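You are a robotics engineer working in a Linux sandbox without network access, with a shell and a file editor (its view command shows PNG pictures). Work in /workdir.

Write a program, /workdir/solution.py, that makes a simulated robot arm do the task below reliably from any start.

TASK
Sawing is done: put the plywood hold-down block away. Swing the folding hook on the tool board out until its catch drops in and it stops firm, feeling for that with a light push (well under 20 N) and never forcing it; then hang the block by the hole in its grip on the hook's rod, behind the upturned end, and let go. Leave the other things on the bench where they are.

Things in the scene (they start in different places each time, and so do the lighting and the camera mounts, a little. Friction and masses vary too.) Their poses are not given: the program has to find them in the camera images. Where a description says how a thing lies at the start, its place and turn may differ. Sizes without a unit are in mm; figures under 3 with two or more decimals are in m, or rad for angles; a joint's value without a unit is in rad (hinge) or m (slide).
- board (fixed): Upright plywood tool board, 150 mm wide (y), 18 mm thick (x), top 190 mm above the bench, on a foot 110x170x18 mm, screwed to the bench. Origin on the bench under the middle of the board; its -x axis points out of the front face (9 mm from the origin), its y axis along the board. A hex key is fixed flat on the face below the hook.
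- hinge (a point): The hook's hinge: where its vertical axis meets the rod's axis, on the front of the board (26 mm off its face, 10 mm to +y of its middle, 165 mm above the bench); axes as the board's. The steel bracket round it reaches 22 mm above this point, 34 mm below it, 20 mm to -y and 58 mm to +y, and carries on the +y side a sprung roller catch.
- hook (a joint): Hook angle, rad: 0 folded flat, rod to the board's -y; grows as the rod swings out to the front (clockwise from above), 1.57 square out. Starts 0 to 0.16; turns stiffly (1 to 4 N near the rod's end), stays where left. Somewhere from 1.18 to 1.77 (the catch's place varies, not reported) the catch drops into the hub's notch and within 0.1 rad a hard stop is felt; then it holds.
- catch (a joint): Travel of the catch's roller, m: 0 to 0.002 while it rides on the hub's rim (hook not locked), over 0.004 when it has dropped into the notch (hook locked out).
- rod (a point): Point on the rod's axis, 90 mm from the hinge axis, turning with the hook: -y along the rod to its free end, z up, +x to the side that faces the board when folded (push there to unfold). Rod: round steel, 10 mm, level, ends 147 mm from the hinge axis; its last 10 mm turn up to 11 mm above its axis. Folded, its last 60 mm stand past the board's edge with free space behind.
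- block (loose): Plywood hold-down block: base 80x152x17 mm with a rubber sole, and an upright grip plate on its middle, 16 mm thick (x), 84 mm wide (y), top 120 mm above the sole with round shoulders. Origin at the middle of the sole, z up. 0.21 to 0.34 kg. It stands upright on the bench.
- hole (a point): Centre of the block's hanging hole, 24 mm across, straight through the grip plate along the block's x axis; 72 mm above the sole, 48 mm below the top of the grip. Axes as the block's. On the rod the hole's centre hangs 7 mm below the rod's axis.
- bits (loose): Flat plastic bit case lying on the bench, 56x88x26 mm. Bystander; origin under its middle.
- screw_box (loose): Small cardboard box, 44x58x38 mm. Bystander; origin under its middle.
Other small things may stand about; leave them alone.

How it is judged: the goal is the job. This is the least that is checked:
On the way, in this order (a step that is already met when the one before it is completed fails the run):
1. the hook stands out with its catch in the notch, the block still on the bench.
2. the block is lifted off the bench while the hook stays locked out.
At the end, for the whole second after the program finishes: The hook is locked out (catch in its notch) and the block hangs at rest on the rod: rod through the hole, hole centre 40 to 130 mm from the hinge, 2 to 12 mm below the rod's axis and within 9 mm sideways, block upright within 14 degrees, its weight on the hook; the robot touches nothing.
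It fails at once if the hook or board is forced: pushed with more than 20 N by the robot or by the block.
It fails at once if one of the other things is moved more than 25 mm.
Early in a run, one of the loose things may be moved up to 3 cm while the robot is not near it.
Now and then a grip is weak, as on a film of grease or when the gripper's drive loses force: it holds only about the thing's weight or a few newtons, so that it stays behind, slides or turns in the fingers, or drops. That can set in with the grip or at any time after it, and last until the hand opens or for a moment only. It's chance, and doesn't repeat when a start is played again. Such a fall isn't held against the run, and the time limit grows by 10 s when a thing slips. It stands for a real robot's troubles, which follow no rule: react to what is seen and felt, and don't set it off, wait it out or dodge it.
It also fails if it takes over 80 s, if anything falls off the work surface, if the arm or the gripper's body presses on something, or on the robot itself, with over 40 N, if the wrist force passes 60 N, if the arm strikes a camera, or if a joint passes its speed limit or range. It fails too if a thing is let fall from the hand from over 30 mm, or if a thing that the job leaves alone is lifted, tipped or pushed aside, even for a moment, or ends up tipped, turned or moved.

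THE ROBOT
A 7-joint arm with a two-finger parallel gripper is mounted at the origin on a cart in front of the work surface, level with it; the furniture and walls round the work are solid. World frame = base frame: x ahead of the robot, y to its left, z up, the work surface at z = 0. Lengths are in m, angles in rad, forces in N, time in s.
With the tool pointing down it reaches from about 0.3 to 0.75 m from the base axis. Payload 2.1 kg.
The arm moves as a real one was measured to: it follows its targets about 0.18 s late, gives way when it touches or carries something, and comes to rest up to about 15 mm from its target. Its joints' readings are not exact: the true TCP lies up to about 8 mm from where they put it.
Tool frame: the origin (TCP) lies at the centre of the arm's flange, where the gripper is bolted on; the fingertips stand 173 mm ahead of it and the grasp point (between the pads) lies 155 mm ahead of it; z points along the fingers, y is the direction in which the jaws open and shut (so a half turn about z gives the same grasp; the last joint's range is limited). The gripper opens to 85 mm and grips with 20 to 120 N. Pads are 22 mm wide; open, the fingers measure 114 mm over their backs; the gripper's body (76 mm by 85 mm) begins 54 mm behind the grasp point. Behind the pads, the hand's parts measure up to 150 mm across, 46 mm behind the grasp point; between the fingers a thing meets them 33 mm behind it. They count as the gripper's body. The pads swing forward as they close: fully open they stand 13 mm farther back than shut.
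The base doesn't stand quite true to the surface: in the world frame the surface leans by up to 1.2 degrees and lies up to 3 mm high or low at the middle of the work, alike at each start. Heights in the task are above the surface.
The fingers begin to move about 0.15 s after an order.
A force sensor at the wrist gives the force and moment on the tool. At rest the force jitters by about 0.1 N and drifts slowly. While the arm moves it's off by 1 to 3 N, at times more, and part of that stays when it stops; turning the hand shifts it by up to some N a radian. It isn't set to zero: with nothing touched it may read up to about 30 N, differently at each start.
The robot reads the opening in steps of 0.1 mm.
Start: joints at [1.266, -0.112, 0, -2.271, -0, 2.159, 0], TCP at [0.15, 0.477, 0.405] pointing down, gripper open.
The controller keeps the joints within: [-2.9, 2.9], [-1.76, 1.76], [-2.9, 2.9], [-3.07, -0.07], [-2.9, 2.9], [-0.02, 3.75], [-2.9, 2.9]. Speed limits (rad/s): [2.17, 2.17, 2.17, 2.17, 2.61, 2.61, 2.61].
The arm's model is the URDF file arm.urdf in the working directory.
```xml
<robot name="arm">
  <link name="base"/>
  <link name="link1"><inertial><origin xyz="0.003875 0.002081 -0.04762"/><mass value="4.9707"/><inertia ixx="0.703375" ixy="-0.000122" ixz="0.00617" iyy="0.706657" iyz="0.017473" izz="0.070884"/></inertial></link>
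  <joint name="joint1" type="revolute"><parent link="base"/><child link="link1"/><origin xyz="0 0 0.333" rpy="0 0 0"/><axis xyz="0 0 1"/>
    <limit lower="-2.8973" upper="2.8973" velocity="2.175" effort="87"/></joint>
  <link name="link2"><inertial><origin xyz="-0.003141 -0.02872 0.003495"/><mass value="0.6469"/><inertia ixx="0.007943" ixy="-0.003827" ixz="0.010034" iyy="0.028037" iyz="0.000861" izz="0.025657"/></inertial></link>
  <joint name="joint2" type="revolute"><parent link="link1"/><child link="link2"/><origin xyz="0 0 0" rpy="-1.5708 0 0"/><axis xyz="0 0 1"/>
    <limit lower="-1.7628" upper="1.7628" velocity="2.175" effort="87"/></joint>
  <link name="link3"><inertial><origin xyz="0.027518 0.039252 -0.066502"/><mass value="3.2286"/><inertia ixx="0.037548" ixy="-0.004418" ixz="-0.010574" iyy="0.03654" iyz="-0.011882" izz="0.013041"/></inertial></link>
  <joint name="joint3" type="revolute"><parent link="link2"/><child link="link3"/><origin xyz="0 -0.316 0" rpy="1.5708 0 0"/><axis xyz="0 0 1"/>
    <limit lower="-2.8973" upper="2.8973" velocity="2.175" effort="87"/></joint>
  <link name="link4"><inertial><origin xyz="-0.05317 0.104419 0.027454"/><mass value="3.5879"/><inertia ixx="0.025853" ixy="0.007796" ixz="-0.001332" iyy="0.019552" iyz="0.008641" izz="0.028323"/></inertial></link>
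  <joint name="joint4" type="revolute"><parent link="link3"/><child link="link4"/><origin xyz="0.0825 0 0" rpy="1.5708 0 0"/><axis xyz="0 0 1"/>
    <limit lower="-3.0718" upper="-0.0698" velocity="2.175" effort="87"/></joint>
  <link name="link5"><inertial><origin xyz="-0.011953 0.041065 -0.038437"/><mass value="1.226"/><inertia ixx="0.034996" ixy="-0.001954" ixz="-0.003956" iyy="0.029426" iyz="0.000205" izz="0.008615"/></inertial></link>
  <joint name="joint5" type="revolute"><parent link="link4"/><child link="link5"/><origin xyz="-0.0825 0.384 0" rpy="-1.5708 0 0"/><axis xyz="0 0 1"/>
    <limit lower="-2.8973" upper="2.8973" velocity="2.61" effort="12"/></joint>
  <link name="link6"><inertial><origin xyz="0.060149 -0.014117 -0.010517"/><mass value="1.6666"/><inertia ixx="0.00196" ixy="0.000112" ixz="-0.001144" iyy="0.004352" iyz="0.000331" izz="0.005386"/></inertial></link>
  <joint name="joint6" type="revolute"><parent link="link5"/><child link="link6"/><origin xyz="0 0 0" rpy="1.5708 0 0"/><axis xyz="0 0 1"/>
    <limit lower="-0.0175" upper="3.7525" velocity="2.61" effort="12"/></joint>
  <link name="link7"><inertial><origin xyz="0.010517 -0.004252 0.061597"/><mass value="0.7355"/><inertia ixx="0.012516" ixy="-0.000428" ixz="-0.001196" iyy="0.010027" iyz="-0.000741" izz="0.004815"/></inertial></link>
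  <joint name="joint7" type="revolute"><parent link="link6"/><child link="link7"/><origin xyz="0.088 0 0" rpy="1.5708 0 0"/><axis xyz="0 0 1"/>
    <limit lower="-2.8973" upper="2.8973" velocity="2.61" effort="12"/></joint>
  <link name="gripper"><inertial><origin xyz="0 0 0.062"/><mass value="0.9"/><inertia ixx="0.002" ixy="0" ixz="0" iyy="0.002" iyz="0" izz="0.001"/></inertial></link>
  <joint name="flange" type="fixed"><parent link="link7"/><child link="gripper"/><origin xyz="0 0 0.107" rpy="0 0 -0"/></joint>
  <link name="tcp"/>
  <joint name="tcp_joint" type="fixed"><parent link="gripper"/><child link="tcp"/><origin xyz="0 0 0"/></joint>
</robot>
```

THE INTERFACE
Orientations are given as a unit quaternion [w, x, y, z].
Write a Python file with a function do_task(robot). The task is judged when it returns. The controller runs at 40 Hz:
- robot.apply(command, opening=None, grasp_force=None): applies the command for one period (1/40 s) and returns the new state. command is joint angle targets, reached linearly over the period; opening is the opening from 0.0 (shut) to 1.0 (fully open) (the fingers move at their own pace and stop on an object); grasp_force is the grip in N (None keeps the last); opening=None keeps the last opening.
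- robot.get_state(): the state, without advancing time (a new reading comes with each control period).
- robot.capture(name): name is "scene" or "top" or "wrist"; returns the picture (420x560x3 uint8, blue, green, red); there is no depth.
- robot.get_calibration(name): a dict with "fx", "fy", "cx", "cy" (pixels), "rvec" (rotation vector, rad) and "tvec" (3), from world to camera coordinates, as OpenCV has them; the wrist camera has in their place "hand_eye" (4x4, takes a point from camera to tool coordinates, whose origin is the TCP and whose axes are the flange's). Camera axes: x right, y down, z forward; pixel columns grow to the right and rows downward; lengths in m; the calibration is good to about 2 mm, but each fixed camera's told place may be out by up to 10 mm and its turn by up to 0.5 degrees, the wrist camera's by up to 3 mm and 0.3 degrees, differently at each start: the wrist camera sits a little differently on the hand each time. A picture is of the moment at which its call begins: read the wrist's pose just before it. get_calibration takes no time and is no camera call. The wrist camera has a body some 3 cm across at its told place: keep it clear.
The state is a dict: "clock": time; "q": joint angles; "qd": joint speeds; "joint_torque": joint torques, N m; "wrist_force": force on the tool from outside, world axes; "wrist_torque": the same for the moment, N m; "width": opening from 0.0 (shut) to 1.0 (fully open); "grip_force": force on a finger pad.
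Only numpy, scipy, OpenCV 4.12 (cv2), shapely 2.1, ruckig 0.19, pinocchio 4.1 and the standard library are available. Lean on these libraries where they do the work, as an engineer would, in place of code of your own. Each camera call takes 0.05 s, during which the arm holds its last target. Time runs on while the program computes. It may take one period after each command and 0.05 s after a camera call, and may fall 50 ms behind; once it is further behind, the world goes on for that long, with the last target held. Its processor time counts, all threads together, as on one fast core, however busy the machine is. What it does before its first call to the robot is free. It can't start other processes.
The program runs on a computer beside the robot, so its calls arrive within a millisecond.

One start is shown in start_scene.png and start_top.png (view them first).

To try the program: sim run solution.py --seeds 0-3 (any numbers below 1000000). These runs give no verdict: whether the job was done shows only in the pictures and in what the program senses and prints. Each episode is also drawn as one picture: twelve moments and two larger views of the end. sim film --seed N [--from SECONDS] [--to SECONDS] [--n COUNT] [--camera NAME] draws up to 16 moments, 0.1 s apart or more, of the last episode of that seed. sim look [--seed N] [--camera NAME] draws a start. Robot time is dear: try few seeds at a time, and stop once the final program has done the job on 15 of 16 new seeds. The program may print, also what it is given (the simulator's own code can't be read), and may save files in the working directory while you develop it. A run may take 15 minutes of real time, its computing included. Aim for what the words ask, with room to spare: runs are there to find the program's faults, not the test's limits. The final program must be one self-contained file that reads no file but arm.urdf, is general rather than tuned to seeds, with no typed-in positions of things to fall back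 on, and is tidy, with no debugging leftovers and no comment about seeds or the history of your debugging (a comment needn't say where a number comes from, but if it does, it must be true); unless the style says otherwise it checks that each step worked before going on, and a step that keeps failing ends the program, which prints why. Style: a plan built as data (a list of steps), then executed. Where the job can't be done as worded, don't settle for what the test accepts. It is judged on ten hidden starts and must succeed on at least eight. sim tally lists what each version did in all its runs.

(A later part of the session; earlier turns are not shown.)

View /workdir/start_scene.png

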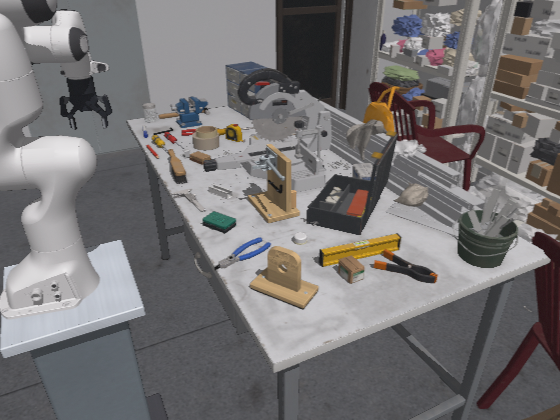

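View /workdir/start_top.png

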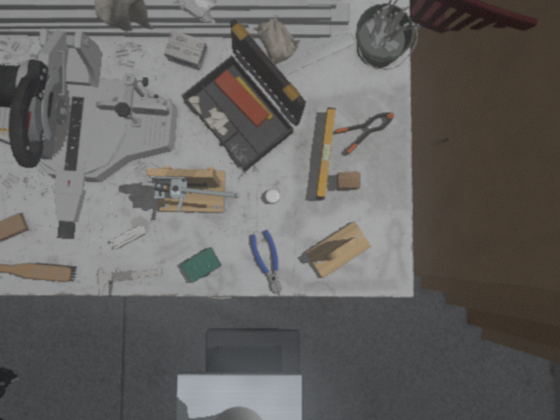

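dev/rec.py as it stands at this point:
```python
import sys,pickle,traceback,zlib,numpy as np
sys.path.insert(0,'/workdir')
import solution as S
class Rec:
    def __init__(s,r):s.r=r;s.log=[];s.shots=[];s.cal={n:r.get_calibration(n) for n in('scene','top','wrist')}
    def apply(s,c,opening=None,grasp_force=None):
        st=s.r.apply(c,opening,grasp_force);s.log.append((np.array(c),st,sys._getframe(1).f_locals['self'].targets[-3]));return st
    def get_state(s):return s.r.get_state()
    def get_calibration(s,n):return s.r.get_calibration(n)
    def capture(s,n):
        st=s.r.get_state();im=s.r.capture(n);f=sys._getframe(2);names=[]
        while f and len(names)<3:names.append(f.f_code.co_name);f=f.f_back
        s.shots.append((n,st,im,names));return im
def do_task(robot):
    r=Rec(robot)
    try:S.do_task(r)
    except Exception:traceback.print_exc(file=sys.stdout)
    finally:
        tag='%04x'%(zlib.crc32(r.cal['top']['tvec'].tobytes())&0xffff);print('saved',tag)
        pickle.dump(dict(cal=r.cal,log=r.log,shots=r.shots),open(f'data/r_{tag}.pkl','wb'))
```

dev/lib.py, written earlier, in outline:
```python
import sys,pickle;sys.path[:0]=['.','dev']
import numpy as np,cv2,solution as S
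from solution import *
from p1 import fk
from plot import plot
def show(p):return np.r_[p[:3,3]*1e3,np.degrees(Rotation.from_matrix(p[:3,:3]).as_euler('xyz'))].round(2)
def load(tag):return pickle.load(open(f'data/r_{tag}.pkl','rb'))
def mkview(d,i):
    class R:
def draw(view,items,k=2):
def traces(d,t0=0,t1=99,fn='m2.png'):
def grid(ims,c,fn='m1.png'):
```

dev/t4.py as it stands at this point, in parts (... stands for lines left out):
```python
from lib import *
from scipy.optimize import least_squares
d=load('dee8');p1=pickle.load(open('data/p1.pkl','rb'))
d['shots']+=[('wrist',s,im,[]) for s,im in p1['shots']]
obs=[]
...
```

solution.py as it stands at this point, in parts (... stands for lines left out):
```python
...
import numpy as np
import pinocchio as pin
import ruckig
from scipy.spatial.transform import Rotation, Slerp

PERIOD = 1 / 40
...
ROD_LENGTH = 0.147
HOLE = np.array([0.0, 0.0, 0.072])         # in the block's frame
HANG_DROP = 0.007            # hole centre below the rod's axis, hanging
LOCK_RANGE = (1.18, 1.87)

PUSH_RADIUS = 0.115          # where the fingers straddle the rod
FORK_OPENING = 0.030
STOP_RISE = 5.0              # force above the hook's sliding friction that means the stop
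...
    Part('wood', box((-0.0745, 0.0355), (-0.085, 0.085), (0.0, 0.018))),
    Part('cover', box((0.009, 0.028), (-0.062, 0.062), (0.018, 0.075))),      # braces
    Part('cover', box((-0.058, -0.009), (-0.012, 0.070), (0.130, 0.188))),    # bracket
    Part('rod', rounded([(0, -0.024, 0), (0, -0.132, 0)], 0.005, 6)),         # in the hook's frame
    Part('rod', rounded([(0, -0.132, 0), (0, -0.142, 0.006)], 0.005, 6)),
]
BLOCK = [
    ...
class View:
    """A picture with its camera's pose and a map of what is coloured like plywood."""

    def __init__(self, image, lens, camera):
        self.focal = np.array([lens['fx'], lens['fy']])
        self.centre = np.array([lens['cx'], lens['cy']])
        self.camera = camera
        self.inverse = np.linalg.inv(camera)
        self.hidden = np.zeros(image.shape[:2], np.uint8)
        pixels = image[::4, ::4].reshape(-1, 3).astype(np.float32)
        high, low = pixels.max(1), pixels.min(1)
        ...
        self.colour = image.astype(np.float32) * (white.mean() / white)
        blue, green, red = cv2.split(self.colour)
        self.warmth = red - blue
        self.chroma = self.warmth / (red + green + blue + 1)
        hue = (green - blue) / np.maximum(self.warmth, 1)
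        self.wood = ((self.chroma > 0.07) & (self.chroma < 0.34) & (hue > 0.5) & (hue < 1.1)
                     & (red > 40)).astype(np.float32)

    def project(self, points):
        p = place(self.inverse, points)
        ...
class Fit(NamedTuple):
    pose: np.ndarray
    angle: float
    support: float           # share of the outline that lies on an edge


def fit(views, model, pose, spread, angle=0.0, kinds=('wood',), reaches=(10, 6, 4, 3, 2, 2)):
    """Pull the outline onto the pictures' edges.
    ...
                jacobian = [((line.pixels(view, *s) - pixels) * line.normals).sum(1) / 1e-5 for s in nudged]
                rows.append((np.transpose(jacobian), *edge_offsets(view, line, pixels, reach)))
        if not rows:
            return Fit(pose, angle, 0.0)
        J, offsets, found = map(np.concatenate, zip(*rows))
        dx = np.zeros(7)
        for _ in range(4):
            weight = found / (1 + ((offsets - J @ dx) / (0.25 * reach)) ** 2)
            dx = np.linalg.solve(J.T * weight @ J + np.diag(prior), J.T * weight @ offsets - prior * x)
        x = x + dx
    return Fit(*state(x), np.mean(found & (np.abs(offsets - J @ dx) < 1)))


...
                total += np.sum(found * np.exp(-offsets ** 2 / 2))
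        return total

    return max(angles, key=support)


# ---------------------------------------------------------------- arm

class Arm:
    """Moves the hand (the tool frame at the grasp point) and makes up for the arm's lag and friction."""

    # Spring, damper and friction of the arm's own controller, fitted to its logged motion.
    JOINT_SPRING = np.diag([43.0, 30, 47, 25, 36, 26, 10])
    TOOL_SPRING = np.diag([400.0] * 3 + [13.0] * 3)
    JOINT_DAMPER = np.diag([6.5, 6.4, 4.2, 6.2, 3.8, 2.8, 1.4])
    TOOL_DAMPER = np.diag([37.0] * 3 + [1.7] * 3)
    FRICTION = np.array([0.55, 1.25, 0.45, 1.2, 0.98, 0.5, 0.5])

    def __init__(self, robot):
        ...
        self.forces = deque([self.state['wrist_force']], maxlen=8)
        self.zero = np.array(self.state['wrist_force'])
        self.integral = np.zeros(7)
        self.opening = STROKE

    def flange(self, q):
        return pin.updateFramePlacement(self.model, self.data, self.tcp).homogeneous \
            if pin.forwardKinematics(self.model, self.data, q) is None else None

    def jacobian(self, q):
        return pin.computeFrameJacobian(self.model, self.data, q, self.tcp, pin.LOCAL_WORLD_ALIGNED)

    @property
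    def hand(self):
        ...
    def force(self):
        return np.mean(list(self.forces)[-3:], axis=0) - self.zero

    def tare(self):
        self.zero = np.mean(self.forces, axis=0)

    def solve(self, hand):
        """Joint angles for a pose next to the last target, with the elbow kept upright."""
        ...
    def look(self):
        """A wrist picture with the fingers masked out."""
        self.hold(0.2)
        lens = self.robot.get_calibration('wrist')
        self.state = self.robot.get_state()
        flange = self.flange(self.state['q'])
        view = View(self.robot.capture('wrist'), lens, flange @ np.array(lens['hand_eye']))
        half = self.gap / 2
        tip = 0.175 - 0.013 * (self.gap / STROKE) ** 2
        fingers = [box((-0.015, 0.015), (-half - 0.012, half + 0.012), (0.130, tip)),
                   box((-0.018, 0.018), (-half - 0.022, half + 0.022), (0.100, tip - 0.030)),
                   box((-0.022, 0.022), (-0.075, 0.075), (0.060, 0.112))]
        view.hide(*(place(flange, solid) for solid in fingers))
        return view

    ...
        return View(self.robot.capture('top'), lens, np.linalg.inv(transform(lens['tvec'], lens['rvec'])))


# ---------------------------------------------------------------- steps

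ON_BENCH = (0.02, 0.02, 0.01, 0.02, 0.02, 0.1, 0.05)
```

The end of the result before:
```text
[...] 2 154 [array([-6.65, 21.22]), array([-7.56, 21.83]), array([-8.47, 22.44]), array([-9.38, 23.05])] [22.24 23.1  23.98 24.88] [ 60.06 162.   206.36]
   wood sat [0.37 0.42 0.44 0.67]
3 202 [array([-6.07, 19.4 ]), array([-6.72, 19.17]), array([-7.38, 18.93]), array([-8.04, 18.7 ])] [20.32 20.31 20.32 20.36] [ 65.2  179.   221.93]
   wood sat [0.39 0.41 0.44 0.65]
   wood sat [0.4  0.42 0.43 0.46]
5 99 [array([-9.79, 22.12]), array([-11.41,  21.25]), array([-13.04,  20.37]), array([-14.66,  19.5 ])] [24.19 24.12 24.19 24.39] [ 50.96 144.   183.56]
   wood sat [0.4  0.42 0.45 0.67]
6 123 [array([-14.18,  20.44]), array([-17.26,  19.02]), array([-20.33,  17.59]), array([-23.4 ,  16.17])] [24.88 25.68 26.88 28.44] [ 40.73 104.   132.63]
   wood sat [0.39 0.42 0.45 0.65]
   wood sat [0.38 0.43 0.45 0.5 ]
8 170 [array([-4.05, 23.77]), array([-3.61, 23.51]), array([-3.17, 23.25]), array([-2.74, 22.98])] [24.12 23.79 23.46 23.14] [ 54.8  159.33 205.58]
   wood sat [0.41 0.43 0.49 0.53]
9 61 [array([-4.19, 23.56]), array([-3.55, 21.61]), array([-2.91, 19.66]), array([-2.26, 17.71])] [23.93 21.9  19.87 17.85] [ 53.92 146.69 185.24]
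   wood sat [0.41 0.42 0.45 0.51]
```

```bash
cd /workdir; python3 - <<'E'
s=open('solution.py').read()
def rep(a,b):
    global s
    assert s.count(a)==1,a
    s=s.replace(a,b)
rep("from scipy.spatial.transform","from scipy.optimize import least_squares\nfrom scipy.spatial.transform")
rep("rounded([(0, -0.024, 0), (0, -0.132, 0)]","rounded([(0, -0.024, 0), (0, -0.137, 0)]")
rep("rounded([(0, -0.132, 0), (0, -0.142","rounded([(0, -0.137, 0), (0, -0.142")
rep('''        self.camera = camera
        self.inverse = np.linalg.inv(camera)
        self.hidden''','''        self.joints = joints
        self.mount(camera)
        self.hidden''')
rep("def __init__(self, image, lens, camera):","def __init__(self, image, lens, camera, joints=None):")
rep('''        self.chroma = self.warmth / (red + green + blue + 1)
''','''        chroma = self.warmth / (red + green + blue + 1)
''')
rep('''((self.chroma > 0.07) & (self.chroma < 0.34) & (hue > 0.5) & (hue < 1.1)
                     & (red > 40)).astype(np.float32)
''','''((chroma > 0.07) & (chroma < 0.34) & (hue > 0.5) & (hue < 1.1)
                     & (red > 40)).astype(np.float32)

    def mount(self, camera):
        self.camera = camera
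        self.inverse = np.linalg.inv(camera)
''')
rep('''that lies on an edge
''','''that lies on an edge
    covariance: np.ndarray
''')
rep("return Fit(pose, angle, 0.0)","return Fit(pose, angle, 0.0, np.diag(1 / prior))")
rep('''            dx = np.linalg.solve(J.T * weight @ J + np.diag(prior), J.T * weight @ offsets - prior * x)
''','''            covariance = np.linalg.inv(J.T * weight @ J + np.diag(prior))
            dx = covariance @ (J.T * weight @ offsets - prior * x)
''')
rep("np.abs(offsets - J @ dx) < 1)))","np.abs(offsets - J @ dx) < 1)), covariance)")
rep('''    return max(angles, key=support)
''','''    return max(angles, key=support)


def roller_radius(view, board):
    """Distance of the catch's yellow roller from the hinge axis, or None if it isn't seen."""
    yellow = (view.warmth > 0.6 * view.colour[..., 2]) & (view.warmth > 40) & (view.hidden == 0)
    _, _, stats, centres = cv2.connectedComponentsWithStats(yellow.astype(np.uint8))
    height = place(board, HINGE)[2] - 0.009
    for area, centre in sorted(zip(stats[1:, cv2.CC_STAT_AREA], centres[1:].tolist()), reverse=True):
        offset = place(np.linalg.inv(board), view.at_height(np.array(centre), height)) - HINGE
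        if area > 25 and np.linalg.norm(offset[:2] - (0, 0.021)) < 0.015:
            return np.linalg.norm(offset[:2])
    return None
''')
# arm
rep('''        self.opening = STROKE

''','''        self.opening = STROKE
        self.lens = robot.get_calibration('wrist')
        self.errors = np.zeros(13)   # offsets of the joint readings, then of the wrist camera

''')
rep('''    def flange(self, q):
        return pin.updateFramePlacement(self.model, self.data, self.tcp).homogeneous \\
            if pin.forwardKinematics(self.model, self.data, q) is None else None
''','''    def flange(self, q):
        pin.forwardKinematics(self.model, self.data, q + self.errors[:7])
        return pin.updateFramePlacement(self.model, self.data, self.tcp).homogeneous

    def camera(self, q):
        return self.flange(q) @ self.lens['hand_eye'] @ transform(self.errors[7:10], self.errors[10:])
''')
rep('''        lens = self.robot.get_calibration('wrist')
        self.state = self.robot.get_state()
        flange = self.flange(self.state['q'])
        view = View(self.robot.capture('wrist'), lens, flange @ np.array(lens['hand_eye']))
''','''        self.state = self.robot.get_state()
        q = np.array(self.state['q'])
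        view = View(self.robot.capture('wrist'), self.lens, self.camera(q), q)
''')
rep("place(flange, solid)","place(self.flange(q), solid)")
i=s.index("# ---------------------------------------------------------------- steps")
s=s[:i]+'''class Calibration:
    """Estimates the arm's errors together with the poses of things seen from several places."""

    SPREAD = np.array([0.006] * 4 + [0.02] * 3 + [0.002] * 3 + [0.004] * 3)
    NOISE = np.diag(np.square([0.0002] * 3 + [0.001] * 3))

    def __init__(self, arm):
        self.arm = arm
        self.poses = {}
        self.sightings = []

    def add(self, thing, view, found):
        self.poses.setdefault(thing, found.pose)
        weight = np.linalg.inv(np.linalg.cholesky(found.covariance[:6, :6] + self.NOISE))
        self.sightings.append((thing, view.joints, np.linalg.inv(found.pose) @ view.camera, weight))

    def adjust(self):
        arm, before = self.arm, dict(self.poses)

        def residuals(x):
            arm.errors = x[:13]
            self.poses = {thing: pose @ transform(dx[:3], dx[3:])
                          for (thing, pose), dx in zip(before.items(), x[13:].reshape(-1, 6))}
            rows = [arm.errors / self.SPREAD]
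            for thing, joints, seen, weight in self.sightings:
                miss = seen @ np.linalg.inv(arm.camera(joints)) @ self.poses[thing]
                rows.append(weight @ np.r_[miss[:3, 3], pin.log3(miss[:3, :3])])
            return np.concatenate(rows)

        start = np.r_[arm.errors, np.zeros(6 * len(before))]
        r = residuals(least_squares(residuals, start, loss='huber', f_scale=2.5, x_scale=0.01,
                                ftol=1e-3, max_nfev=8).x)
        print('  cal', np.degrees(arm.errors[:7]), arm.errors[7:10] * 1e3, np.degrees(arm.errors[10:]), np.abs(r[13:]).reshape(-1, 6).max(1))  #DBG


# ---------------------------------------------------------------- steps

LOOSELY = (0.02, 0.02, 0.02, 0.15, 0.15, 0.15, 0.05)
SIDEWAYS = -np.pi / 2        # the hand's yaw on the block: jaws across the grip plate


class Job:
    """What is known so far, and the steps that act on it."""

    def __init__(self, robot):
        self.arm = Arm(robot)
        self.calibration = Calibration(self.arm)
        self.board = None
        self.angle = 0.08
        self.block = None
        self.home = None         # where the block stood at first
        self.block_count = 0
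        self.held = None         # the block in the hand's frame
        self.weight = 0.0
        self.misses = 0

    @property
    def hook(self):
        return hook_frame(self.board, self.angle)

    def bumped(self):
        return np.linalg.norm(self.arm.force) > BUMP_LIMIT

    def dropped(self):
        return self.arm.gap < 0.010

    def survey(self, thing, model, pose, stations, turns, radius):
        """Look at a thing from each station, refine the calibration and return its pose and the views."""
        views = []
        for station in stations:
            self.arm.move(station(pose))
            view = self.arm.look()
            _, guess = best_match(view, model, [pose], *(([0.0], 0.015) if views else (turns, radius)))
            found = fit([view], model, guess, LOOSELY, self.angle)
            print('  view', show(found.pose), round(found.support, 2))  #DBG
            if found.support > 0.6:
                self.calibration.add(thing, view, found)
                views.append(view)
                pose = found.pose
        require(len(views) >= 2, f'the {thing} does not match its pictures')
        self.calibration.adjust()
        self.board = self.calibration.poses['board']
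        for view in views:
            view.mount(self.arm.camera(view.joints))
        return self.calibration.poses[thing], views

    def measure_angle(self, views):
        angle = rod_angle(views, self.board, self.angle + np.arange(-0.16, 0.161, 0.01))
        rod = fit(views, BOARD, self.board, (1e-5,) * 6 + (0.05,), angle, ('rod',), (3, 2, 2))
        print('  hook', show(self.board), self.angle, rod.angle, rod.support, [roller_radius(v, self.board) for v in views])  #DBG
        require(rod.support > 0.4, 'the rod does not match its pictures')
        self.angle = rod.angle

    def find_block(self, view):
        view.wood[paint(view.wood.shape, [p[0] for p in outlines(view, BOARD, self.board, self.angle)]) > 0] = 0
        score, self.block = search_bench(view, BLOCK, np.linspace(-1.45, 1.45, 12))
        print('  top block', score, show(self.block))  #DBG
        require(score > 0.45, 'no upright block in sight')

    def find_things(self):
        view = self.arm.overview()
        score, self.board = search_bench(view, BOARD, np.linspace(-0.6, 0.6, 7))
        print('  top board', score, show(self.board))  #DBG
        require(score > 0.35, 'no tool board in sight')
        self.find_block(view)

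    def measure_hook(self):
        self.arm.opening = FORK_OPENING
        stations = [lambda board, x=x: hand_at(turned(board[:3, 3], heading(board)), (x, 0.0, 0.31), np.pi / 2)
                    for x in (-0.13, -0.03)]
        _, views = self.survey('board', BOARD, self.board, stations, np.linspace(-0.2, 0.2, 9), 0.04)
        self.measure_angle(views)

    def fork(self, angle, height=0.004):
        """Pose of the hand with a finger on each side of the rod."""
        return hand_at(hook_frame(self.board, angle), (0, -PUSH_RADIUS, height), np.pi / 2)

    def straddle_rod(self):
        arm = self.arm
        arm.move(self.fork(self.angle, 0.05))
        arm.tare()
        require(not arm.move(self.fork(self.angle), 0.08, self.bumped), 'the fingers met the rod from above')

    def swing_hook(self):
        arm = self.arm
        slack = (FORK_OPENING / 2 - 0.005) / PUSH_RADIUS
        pushes = [0.0]

        def push_along(start, end, speed, limit):
            def resisted():
                x, y, _ = place(np.linalg.inv(hook_frame(self.board, 0.0)), arm.hand[:3, 3])
                self.angle = np.arctan2(-x, -y) - slack
                pushes.append(arm.force @ self.hook[:3, 0])
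                return pushes[-1] > limit

            return arm.follow(lambda s: self.fork(start + s * (end - start)),
                              (end - start) * PUSH_RADIUS, speed, resisted)

        near_catch = max(LOCK_RANGE[0] - 0.05, self.angle - 0.03) + slack
        require(not push_along(self.angle, near_catch, 0.055, PUSH_LIMIT), 'the hook jams before its catch')
        sliding = np.clip(np.median(pushes[-25:]), 2.0, PUSH_LIMIT - STOP_RISE)
        stopped = push_along(near_catch, LOCK_RANGE[1] + 0.08 + slack, 0.022, sliding + STOP_RISE)
        print('  swing', sliding, max(pushes), self.angle)  #DBG
        require(stopped, 'no stop was felt')
        self.leave_rod()

    def leave_rod(self):
        self.arm.move(self.fork(self.angle, 0.01), 0.06)
        self.arm.rise_to(place(self.board, HINGE)[2] + 0.07)

    def confirm_lock(self):
        stations = [lambda board, x=x: hand_at(hook_frame(board, self.angle), (x, -0.06, 0.085), 0.0)
                    for x in (0.0, 0.06, 0.115)]
        _, views = self.survey('board', BOARD, self.board, stations, [0.0], 0.02)
        self.measure_angle(views)
        radii = [r for r in (roller_radius(view, self.board) for view in views[:2]) if r]
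        require(self.angle > LOCK_RANGE[0] - 0.03 and radii and np.mean(radii) < ROLLER_DROPPED,
                'the catch is not in its notch')

    def measure_block(self):
        def upright(block):
            yaw = heading(block)
            return turned((*block[:2, 3], 0.0), yaw - np.pi * np.round(yaw / np.pi))

        self.arm.opening = GRIP_OPENING
        self.block_count += 1
        stations = [lambda block, p=p: hand_at(upright(block), p, SIDEWAYS)
                    for p in ((0.09, -0.06, 0.25), (-0.09, -0.06, 0.22), (0, -0.02, 0.22))]
        self.block, _ = self.survey(f'block at place {self.block_count}', BLOCK, upright(self.block), stations,
                                    np.linspace(-0.4, 0.4, 11), 0.07)
        print('  block', show(self.block), show(self.board))  #DBG
        if self.home is None:
            self.home = self.block

    def grip_block(self):
        arm = self.arm
        arm.move(hand_at(self.block, (0, 0, GRIP_HEIGHT + 0.04), SIDEWAYS))
        arm.tare()
        require(not arm.move(hand_at(self.block, (0, 0, GRIP_HEIGHT), SIDEWAYS), 0.1, self.bumped),
                'the fingers met something on the way down')
        arm.tare()
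        self.held = np.linalg.inv(arm.hand) @ self.block
        arm.set_fingers(0.0)
        print('  gap', arm.gap, arm.force, show(self.held))  #DBG
        require(abs(arm.gap - 0.016) < 0.003, 'the fingers did not close on the grip plate')
        self.check_grip()  #DBG

    def check_grip(self):
        view = self.arm.look()
        f = fit([view], BLOCK, self.arm.hand @ self.held, (0.003, 0.005, 0.01, 0.05, 0.01, 0.02, 1))
        print('  held', show(transform(-HOLE) @ np.linalg.inv(self.held) @ np.linalg.inv(self.arm.hand) @ f.pose @ transform(HOLE)), round(f.support, 2), self.arm.force, self.arm.gap, np.sqrt(np.diag(f.covariance)) * 1e3)
        return view

    def holding(self, radius, side=0.0, height=TIP_MIDDLE):
        """Pose of the hand that puts the hole at a place in the hook's frame."""
        hole = self.hook @ turned((side, -radius, height), np.pi / 2)
        return hole @ transform(-HOLE) @ np.linalg.inv(self.held)

    def lift_block(self):
        self.arm.rise_to(self.arm.goal[2, 3] + 0.02, 0.1)
        self.check_grip()
        self.arm.rise_to(self.holding(STANDOFF)[2, 3])

    def carry_block(self):
        self.arm.move(self.holding(STANDOFF + 0.015, 0.07), 0.25)
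        self.arm.move(self.holding(STANDOFF), 0.15)
        self.arm.hold(0.3)
        view = self.check_grip()
        f = fit([view], BOARD, self.board, (0.002, 0.002, 0.001, 1e-4, 1e-4, 1e-4, 0.003), self.angle, ('rod',), (5, 3, 2, 2))
        print('  rod', place(np.linalg.inv(self.hook) @ hook_frame(f.pose, f.angle), (0, -0.14, 0)) * 1000, f.support)

    def thread_block(self):
        arm = self.arm
        arm.tare()
        hit = arm.move(self.holding(ROD_LENGTH - 0.03), 0.025, lambda: np.linalg.norm(arm.force) > 5)
        print('  thread', hit, arm.force)
        require(not hit, 'the block met the rod')
        self.check_grip()
        arm.move(self.holding(HANG_RADIUS, height=0.0), 0.04)

    def seat_block(self):
        arm = self.arm
        arm.tare()
        hit = arm.move(self.holding(HANG_RADIUS, height=-HANG_DROP - 0.006), 0.01, lambda: arm.force[2] > 2.5)
        print('  seat', hit, arm.force, place(np.linalg.inv(self.hook) @ arm.hand @ self.held, HOLE) * 1000)
        arm.set_fingers(0.04)
        arm.rise_to(arm.goal[2, 3] + 0.07, 0.12)

    def confirm_hanging(self):
        self.arm.move(hand_at(self.hook, (0.05, -0.17, 0.11), 0.0))
        for _ in range(6):
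            view = self.arm.look()
            f = fit([view], BLOCK, self.hook @ turned((0, -HANG_RADIUS, -HANG_DROP), np.pi / 2) @ transform(-HOLE), (0.01, 0.005, 0.005, 0.1, 0.1, 0.1, 1))
            print('  hang', show(np.linalg.inv(self.hook) @ f.pose @ transform(HOLE)), f.support)


def show(p):  #DBG
    return np.r_[p[:3, 3] * 1e3, np.degrees(Rotation.from_matrix(p[:3, :3]).as_euler('xyz'))].round(2)  #DBG


def do_task(robot):
    np.set_printoptions(precision=2, suppress=True, linewidth=190)  #DBG
    job = Job(robot)
    for step in (Job.find_things, Job.measure_hook, Job.straddle_rod, Job.swing_hook, Job.confirm_lock, Job.measure_block, Job.grip_block,
                 Job.lift_block, Job.carry_block, Job.thread_block, Job.seat_block, Job.confirm_hanging):
        print(step.__name__, round(job.arm.state['clock'], 1))
        try:
            step(job)
        except StepFailed as e:
            print('FAILED', e)
            return
'''
rep('''    def tare(self):
''','''    def tare(self):
        self.hold(0.2)
''')
rep("LOCK_RANGE = (1.18, 1.87)\n","LOCK_RANGE = (1.18, 1.87)\nROLLER_DROPPED = 0.0227      # the roller is 25 mm from the hinge axis on the rim, about 20 mm in the notch\n")
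open('solution.py','w').write(s)
E
time sim run dev/rec.py --seeds 0-1
```

```text
seed 0: ran (39.18 s, 0.36 s of it while the program computed)
  peaks (forces smoothed over 0.04 s; joint_speed as a share of its limit): {'wrist_N': 9.88, 'joint_speed': 0.55}
  printed:
    find_things 0.0
      top board 0.7573408484458923 [627.08  66.99   0.     0.     0.   -14.32]
      top block 0.91258305311203 [ 531.64 -334.39    0.      0.      0.     19.79]
    measure_hook 0.0
      view [628.61  67.33   4.32  -0.06  -0.48 -10.65] 0.98
      view [626.73  63.83   0.32  -0.3   -0.24 -10.63] 0.85
      cal [-0.   -0.01 -0.02 -0.1   1.37 -0.19  0.79] [-0.08 -0.39 -0.11] [ 0.03 -0.    0.04] [0.35 0.74]
      hook [622.43  74.1    1.58   0.96   0.25 -12.05] 0.08 0.12889349961944974 0.8730964467005076 [np.float64(0.024837936563439002), np.float64(0.02551074162953793)]
    straddle_rod 4.2
    swing_hook 6.6
      swing 4.657025916678385 9.753964391180068 1.2547344936777505
    confirm_lock 12.0
      view [623.1   68.41  -4.27   0.82   1.54 -12.12] 0.99
      view [622.86  68.54   1.63   0.83   0.68 -12.09] 1.0
      view [622.78  68.33   0.14   0.95   0.98 -12.01] 0.99
      cal [ 0.06 -0.01  0.03 -0.09  1.38 -0.18  0.79] [-0.73 -3.28 -0.68] [0.07 0.   0.04] [0.93 1.04 2.17 3.99 5.2 ]
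      hook [622.26  72.35   1.88   0.96   0.27 -12.04] 1.2547344936777505 1.2987636699097993 0.8478802992518704 [np.float64(0.021048125535427092), np.float64(0.02088869723551972), np.float64(0.023014478584861175)]
    measure_block 16.3
      view [ 534.88 -344.63   -1.17    0.77   -0.24   18.86] 1.0
      view [ 536.07 -345.9    -0.38    0.45   -0.16   18.67] 0.99
      view [ 535.17 -345.32   -0.6     1.07   -0.06   18.75] 1.0
      cal [ 0.   -0.05 -0.   -0.19  1.19 -0.07  0.7 ] [-1.86 -2.95 -0.85] [0.04 0.23 0.06] [0.79 0.78 2.03 0.62 0.82 1.06 1.09 0.69]
      block [ 534.42 -347.66   -0.53    0.68   -0.21   18.88] [622.48  70.46   1.53   0.79   0.35 -11.85]
    grip_block 21.1
      gap 0.01488992974238876 [-0.63 -0.28  1.92] [  -0.95    0.16  110.58 -179.86   -0.01  -90.  ]
      held [-0.25 -0.05 -0.03 -0.44 -0.    0.02] 1.0 [-0.66 -0.24  2.25] 0.01488992974238876 [   0.12    0.13    0.5    12.45   10.      2.16 1000.  ]
    lift_block 24.0
      held [-0.32 -0.16 -0.04 -0.33 -0.    0.02] 1.0 [ 0.03  0.07 -2.68] 0.01488992974238876 [   0.12    0.13    0.5    12.34    9.99    2.14 1000.  ]
    carry_block 25.9
      held [-0.3   0.31 -0.08 -0.97 -0.01  0.13] 0.95 [-0.52 -0.44 -2.49] 0.01488992974238876 [   0.13    0.23    0.55   13.54   10.      2.44 1000.  ]
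      rod [   0.65 -140.73    0.37] 0.9292929292929293
    thread_block 29.4
      thread False [0.21 0.02 0.08]
      held [-0.32 -0.27 -0.28 -0.41  0.    0.1 ] 0.89 [ 0.12 -0.03  0.17] 0.01488992974238876 [   0.14    0.14    0.63   15.05   10.      2.51 1000.  ]
    seat_block 33.0
      seat True [-0.26 -1.33  2.87] [   0.47 -100.06   -5.53]
    confirm_hanging 35.4
      hang [ -1.4  -99.03  -5.52  -0.8    0.11  90.37] 0.7202380952380952
      hang [ -1.34 -99.1   -5.35  -0.75   0.09  90.4 ] 0.7218934911242604
      hang [ -1.44 -99.04  -5.33  -0.83   0.1   90.39] 0.7218934911242604
      hang [ -1.58 -99.14  -5.4   -0.99   0.04  90.37] 0.727810650887574
      hang [ -1.45 -99.09  -5.55  -0.86   0.11  90.39] 0.7159763313609467
      hang [ -1.37 -99.01  -5.56  -0.78   0.13  90.39] 0.7159763313609467
    saved dee8
seed 1: ran (40.22 s, 0.42 s of it while the program computed)
  peaks (forces smoothed over 0.04 s; joint_speed as a share of its limit): {'wrist_N': 9.88, 'joint_speed': 0.56}
  printed:
    find_things 0.0
      top board 0.8126916885375977 [598.61 118.35   0.     0.     0.    11.46]
      top block 0.9096044898033142 [ 439.8  -245.89    0.      0.      0.    -19.79]
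    measure_hook 0.0
      view [615.77 106.69   4.36  -0.07  -1.12  12.92] 0.94
      view [614.77 103.67  17.84   0.05  -1.6   12.87] 0.85
      cal [ 0.07  0.18  0.21 -0.02  0.66  1.22  0.72] [ 0.12 -0.34 -0.05] [ 0.08 -0.12  0.01] [1.54 6.42]
      hook [625.52 113.22   7.91   0.32  -2.26  12.02] 0.08 0.04466278711824561 0.9184782608695652 [np.float64(0.024504564130265933), np.float64(0.023203286638859018)]
    straddle_rod 4.1
    swing_hook 6.4
      swing 2.6993995577530723 8.366283651063219 1.5278614710777425
    confirm_lock 13.5
      view [617.26 108.03   1.77   0.41  -0.54  12.2 ] 0.98
      view [616.63 106.46   4.35   0.28  -0.96  12.22] 0.97
      view [616.34 104.82   2.78   0.15  -0.81  12.19] 1.0
      cal [ 0.14 -0.01  0.2  -0.28  0.93  1.14  0.84] [ 0.92 -2.   -1.54] [0.15 0.41 0.22] [1.23 7.3  4.08 0.52 2.62]
      hook [618.03 111.56   5.93   0.58  -1.47  11.89] 1.5278614710777425 1.5403913210066 0.6109725685785536 [np.float64(0.021157224025555962), np.float64(0.02060309589582829), np.float64(0.020729911708015723)]
    measure_block 17.8
      view [ 484.78 -273.21   -1.5    -0.47   -2.93  -18.37] 1.0
      view [ 484.34 -274.22    1.64   -0.64   -1.48  -18.44] 0.97
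      view [ 484.18 -272.75    0.26    0.56   -2.17  -18.48] 0.99
      cal [ 0.13 -0.26  0.1  -0.57  0.81  0.85  0.82] [ 0.77 -1.93 -1.44] [0.1  0.42 0.18] [1.76 8.   1.57 0.41 2.09 2.68 9.43 1.88]
      block [ 479.74 -272.86    0.43   -0.06   -2.2   -18.37] [613.71 109.35   4.62   0.53  -1.11  11.93]
    grip_block 22.5
      gap 0.01502529274004684 [ 0.43 -0.17  2.27] [  -0.37    1.03  111.13 -179.92   -0.1   -90.08]
      held [-0.11 -0.16  0.15  0.26 -0.   -0.08] 1.0 [ 0.28 -0.15  3.03] 0.01502529274004684 [   0.13    0.13    0.52   12.81    9.99    2.22 1000.  ]
    lift_block 25.3
      held [-0.01 -0.23  0.11  0.34 -0.   -0.07] 1.0 [-0.14 -0.04 -2.45] 0.01488992974238876 [   0.13    0.13    0.52   12.77    9.99    2.22 1000.  ]
    carry_block 27.2
      held [ 0.11  0.14  0.55  0.12  0.   -0.07] 0.94 [-0.67 -0.76 -2.23] 0.01488992974238876 [   0.14    0.13    0.56   13.51    9.99    2.42 1000.  ]
      rod [   0.31 -143.44    0.54] 0.9279279279279279
    thread_block 30.4
      thread False [0.05 0.1  0.18]
      held [ 0.09 -0.02  0.65  0.26  0.   -0.09] 0.91 [-0.16 -0.07  0.08] 0.01488992974238876 [   0.14    0.14    0.63   15.11    9.99    2.5  1000.  ]
    seat_block 33.9
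      seat True [-0.7  -0.16  2.84] [ -0.2  -99.57  -5.33]
    confirm_hanging 36.4
      hang [ -1.43 -96.17  -4.3   -1.17   0.03  90.17] 0.711764705882353
      hang [ -1.66 -96.18  -4.45  -1.31   0.02  90.08] 0.7100591715976331
      hang [ -1.67 -96.16  -4.42  -1.31   0.02  90.07] 0.7100591715976331
      hang [ -1.69 -96.17  -4.44  -1.32   0.01  90.08] 0.7100591715976331
      hang [ -1.69 -96.17  -4.43  -1.33   0.01  90.07] 0.7100591715976331
      hang [ -1.85 -96.24  -4.18  -1.41  -0.02  90.08] 0.7100591715976331
    saved 8530
seed 0 drawn, picture: /workdir/pics/film_5_0.png
seed 1 drawn, picture: /workdir/pics/film_5_1.png
2 run

real	1m7.106s
user	0m0.048s
sys	0m0.016s
```

View /workdir/pics/film_5_1.png

```bash
cd /workdir; cat > dev/t7.py <<'E'
from lib import *
d=load('8530');traces(d,21,41);ims=[]
hook=hook_frame(P(613.71,109.35,4.62,.53,-1.11,11.93),1.54)
for i in [1,2,3,6,7,9,11,12,13]:
    v=mkview(d,i)
    if i<6:m,p,a=BOARD,P(615,106,3,0,-1,12.9),.045 if i<3 else 1.54
    elif i<9:m,p,a=BLOCK,P(480,-275,0,0,-1,-18),0
    elif i<13:m,p,a=BLOCK,v.hand@P(-.37,1.03,111.13,-179.92,-.1,-90.08),0
    else:m,p,a=BLOCK,hook@turned((0,-.1,-.007),np.pi/2)@transform(-HOLE),0
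    s,p=best_match(v,m,[p],[0],.015)
    f=fit([v],m,p,LOOSELY,a);print(i,show(f.pose),f.support,np.sqrt(np.diag(f.covariance))*1e3)
    ims.append(draw(v,[(m,f.pose,a)],1.2))
grid(ims,3)
E
python3 dev/t7.py
```

View /workdir/m1.png

View /workdir/m2.png

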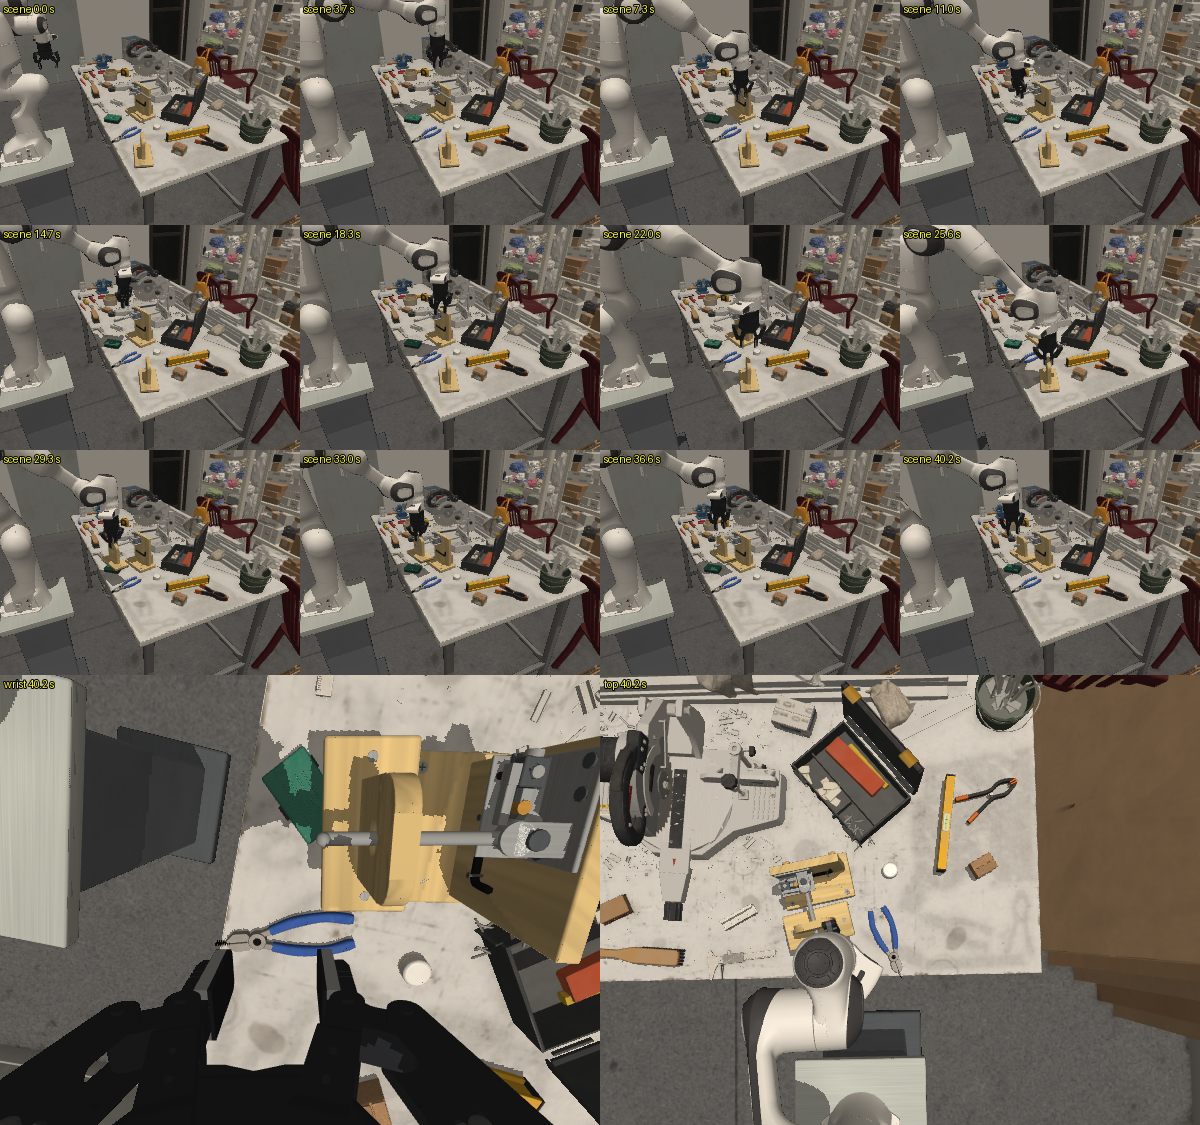

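```text
1 [615.78 106.7    4.35  -0.07  -1.13  12.92] 0.9470588235294117 [ 0.28  0.26  0.58  1.91  2.26  2.59 50.  ]
2 [614.75 103.64  17.62  -0.01  -1.58  12.9 ] 0.8888888888888888 [ 0.22  0.32  1.48 10.97  2.03  3.5  50.  ]
3 [609.8  100.16   0.23  -0.17   0.39  13.03] 0.9782608695652174 [ 0.23  0.22  2.1   2.15  5.31  2.64 50.  ]
6 [ 467.29 -280.19   -1.06   -1.16   -1.4   -17.3 ] 1.0 [ 0.19  0.17  0.72 19.29  2.15  4.09 50.  ]
7 [ 469.41 -276.44   -1.33   -1.13    0.04  -17.27] 0.9743589743589743 [ 0.17  0.14  0.6   9.83  2.31  2.81 50.  ]
9 [ 473.34 -277.56    0.65   -0.27   -2.2   -17.14] 1.0 [  1.32   0.13   2.38  13.35 141.96   2.35  50.  ]
11 [409.17  64.21  97.76   0.16  -0.69  14.68] 0.9393939393939394 [  1.33   0.13   2.12  14.66 145.8    2.66  50.  ]
12 [460.67  75.13  98.72  -0.02  -0.46  14.81] 0.9090909090909091 [  1.31   0.14   2.05  16.18 143.95   2.68  50.  ]
13 [477.04  79.28  89.6   -1.37   0.03  14.89] 0.711764705882353 [ 0.16  0.12  0.48  8.5   3.07  2.67 50.  ]
```

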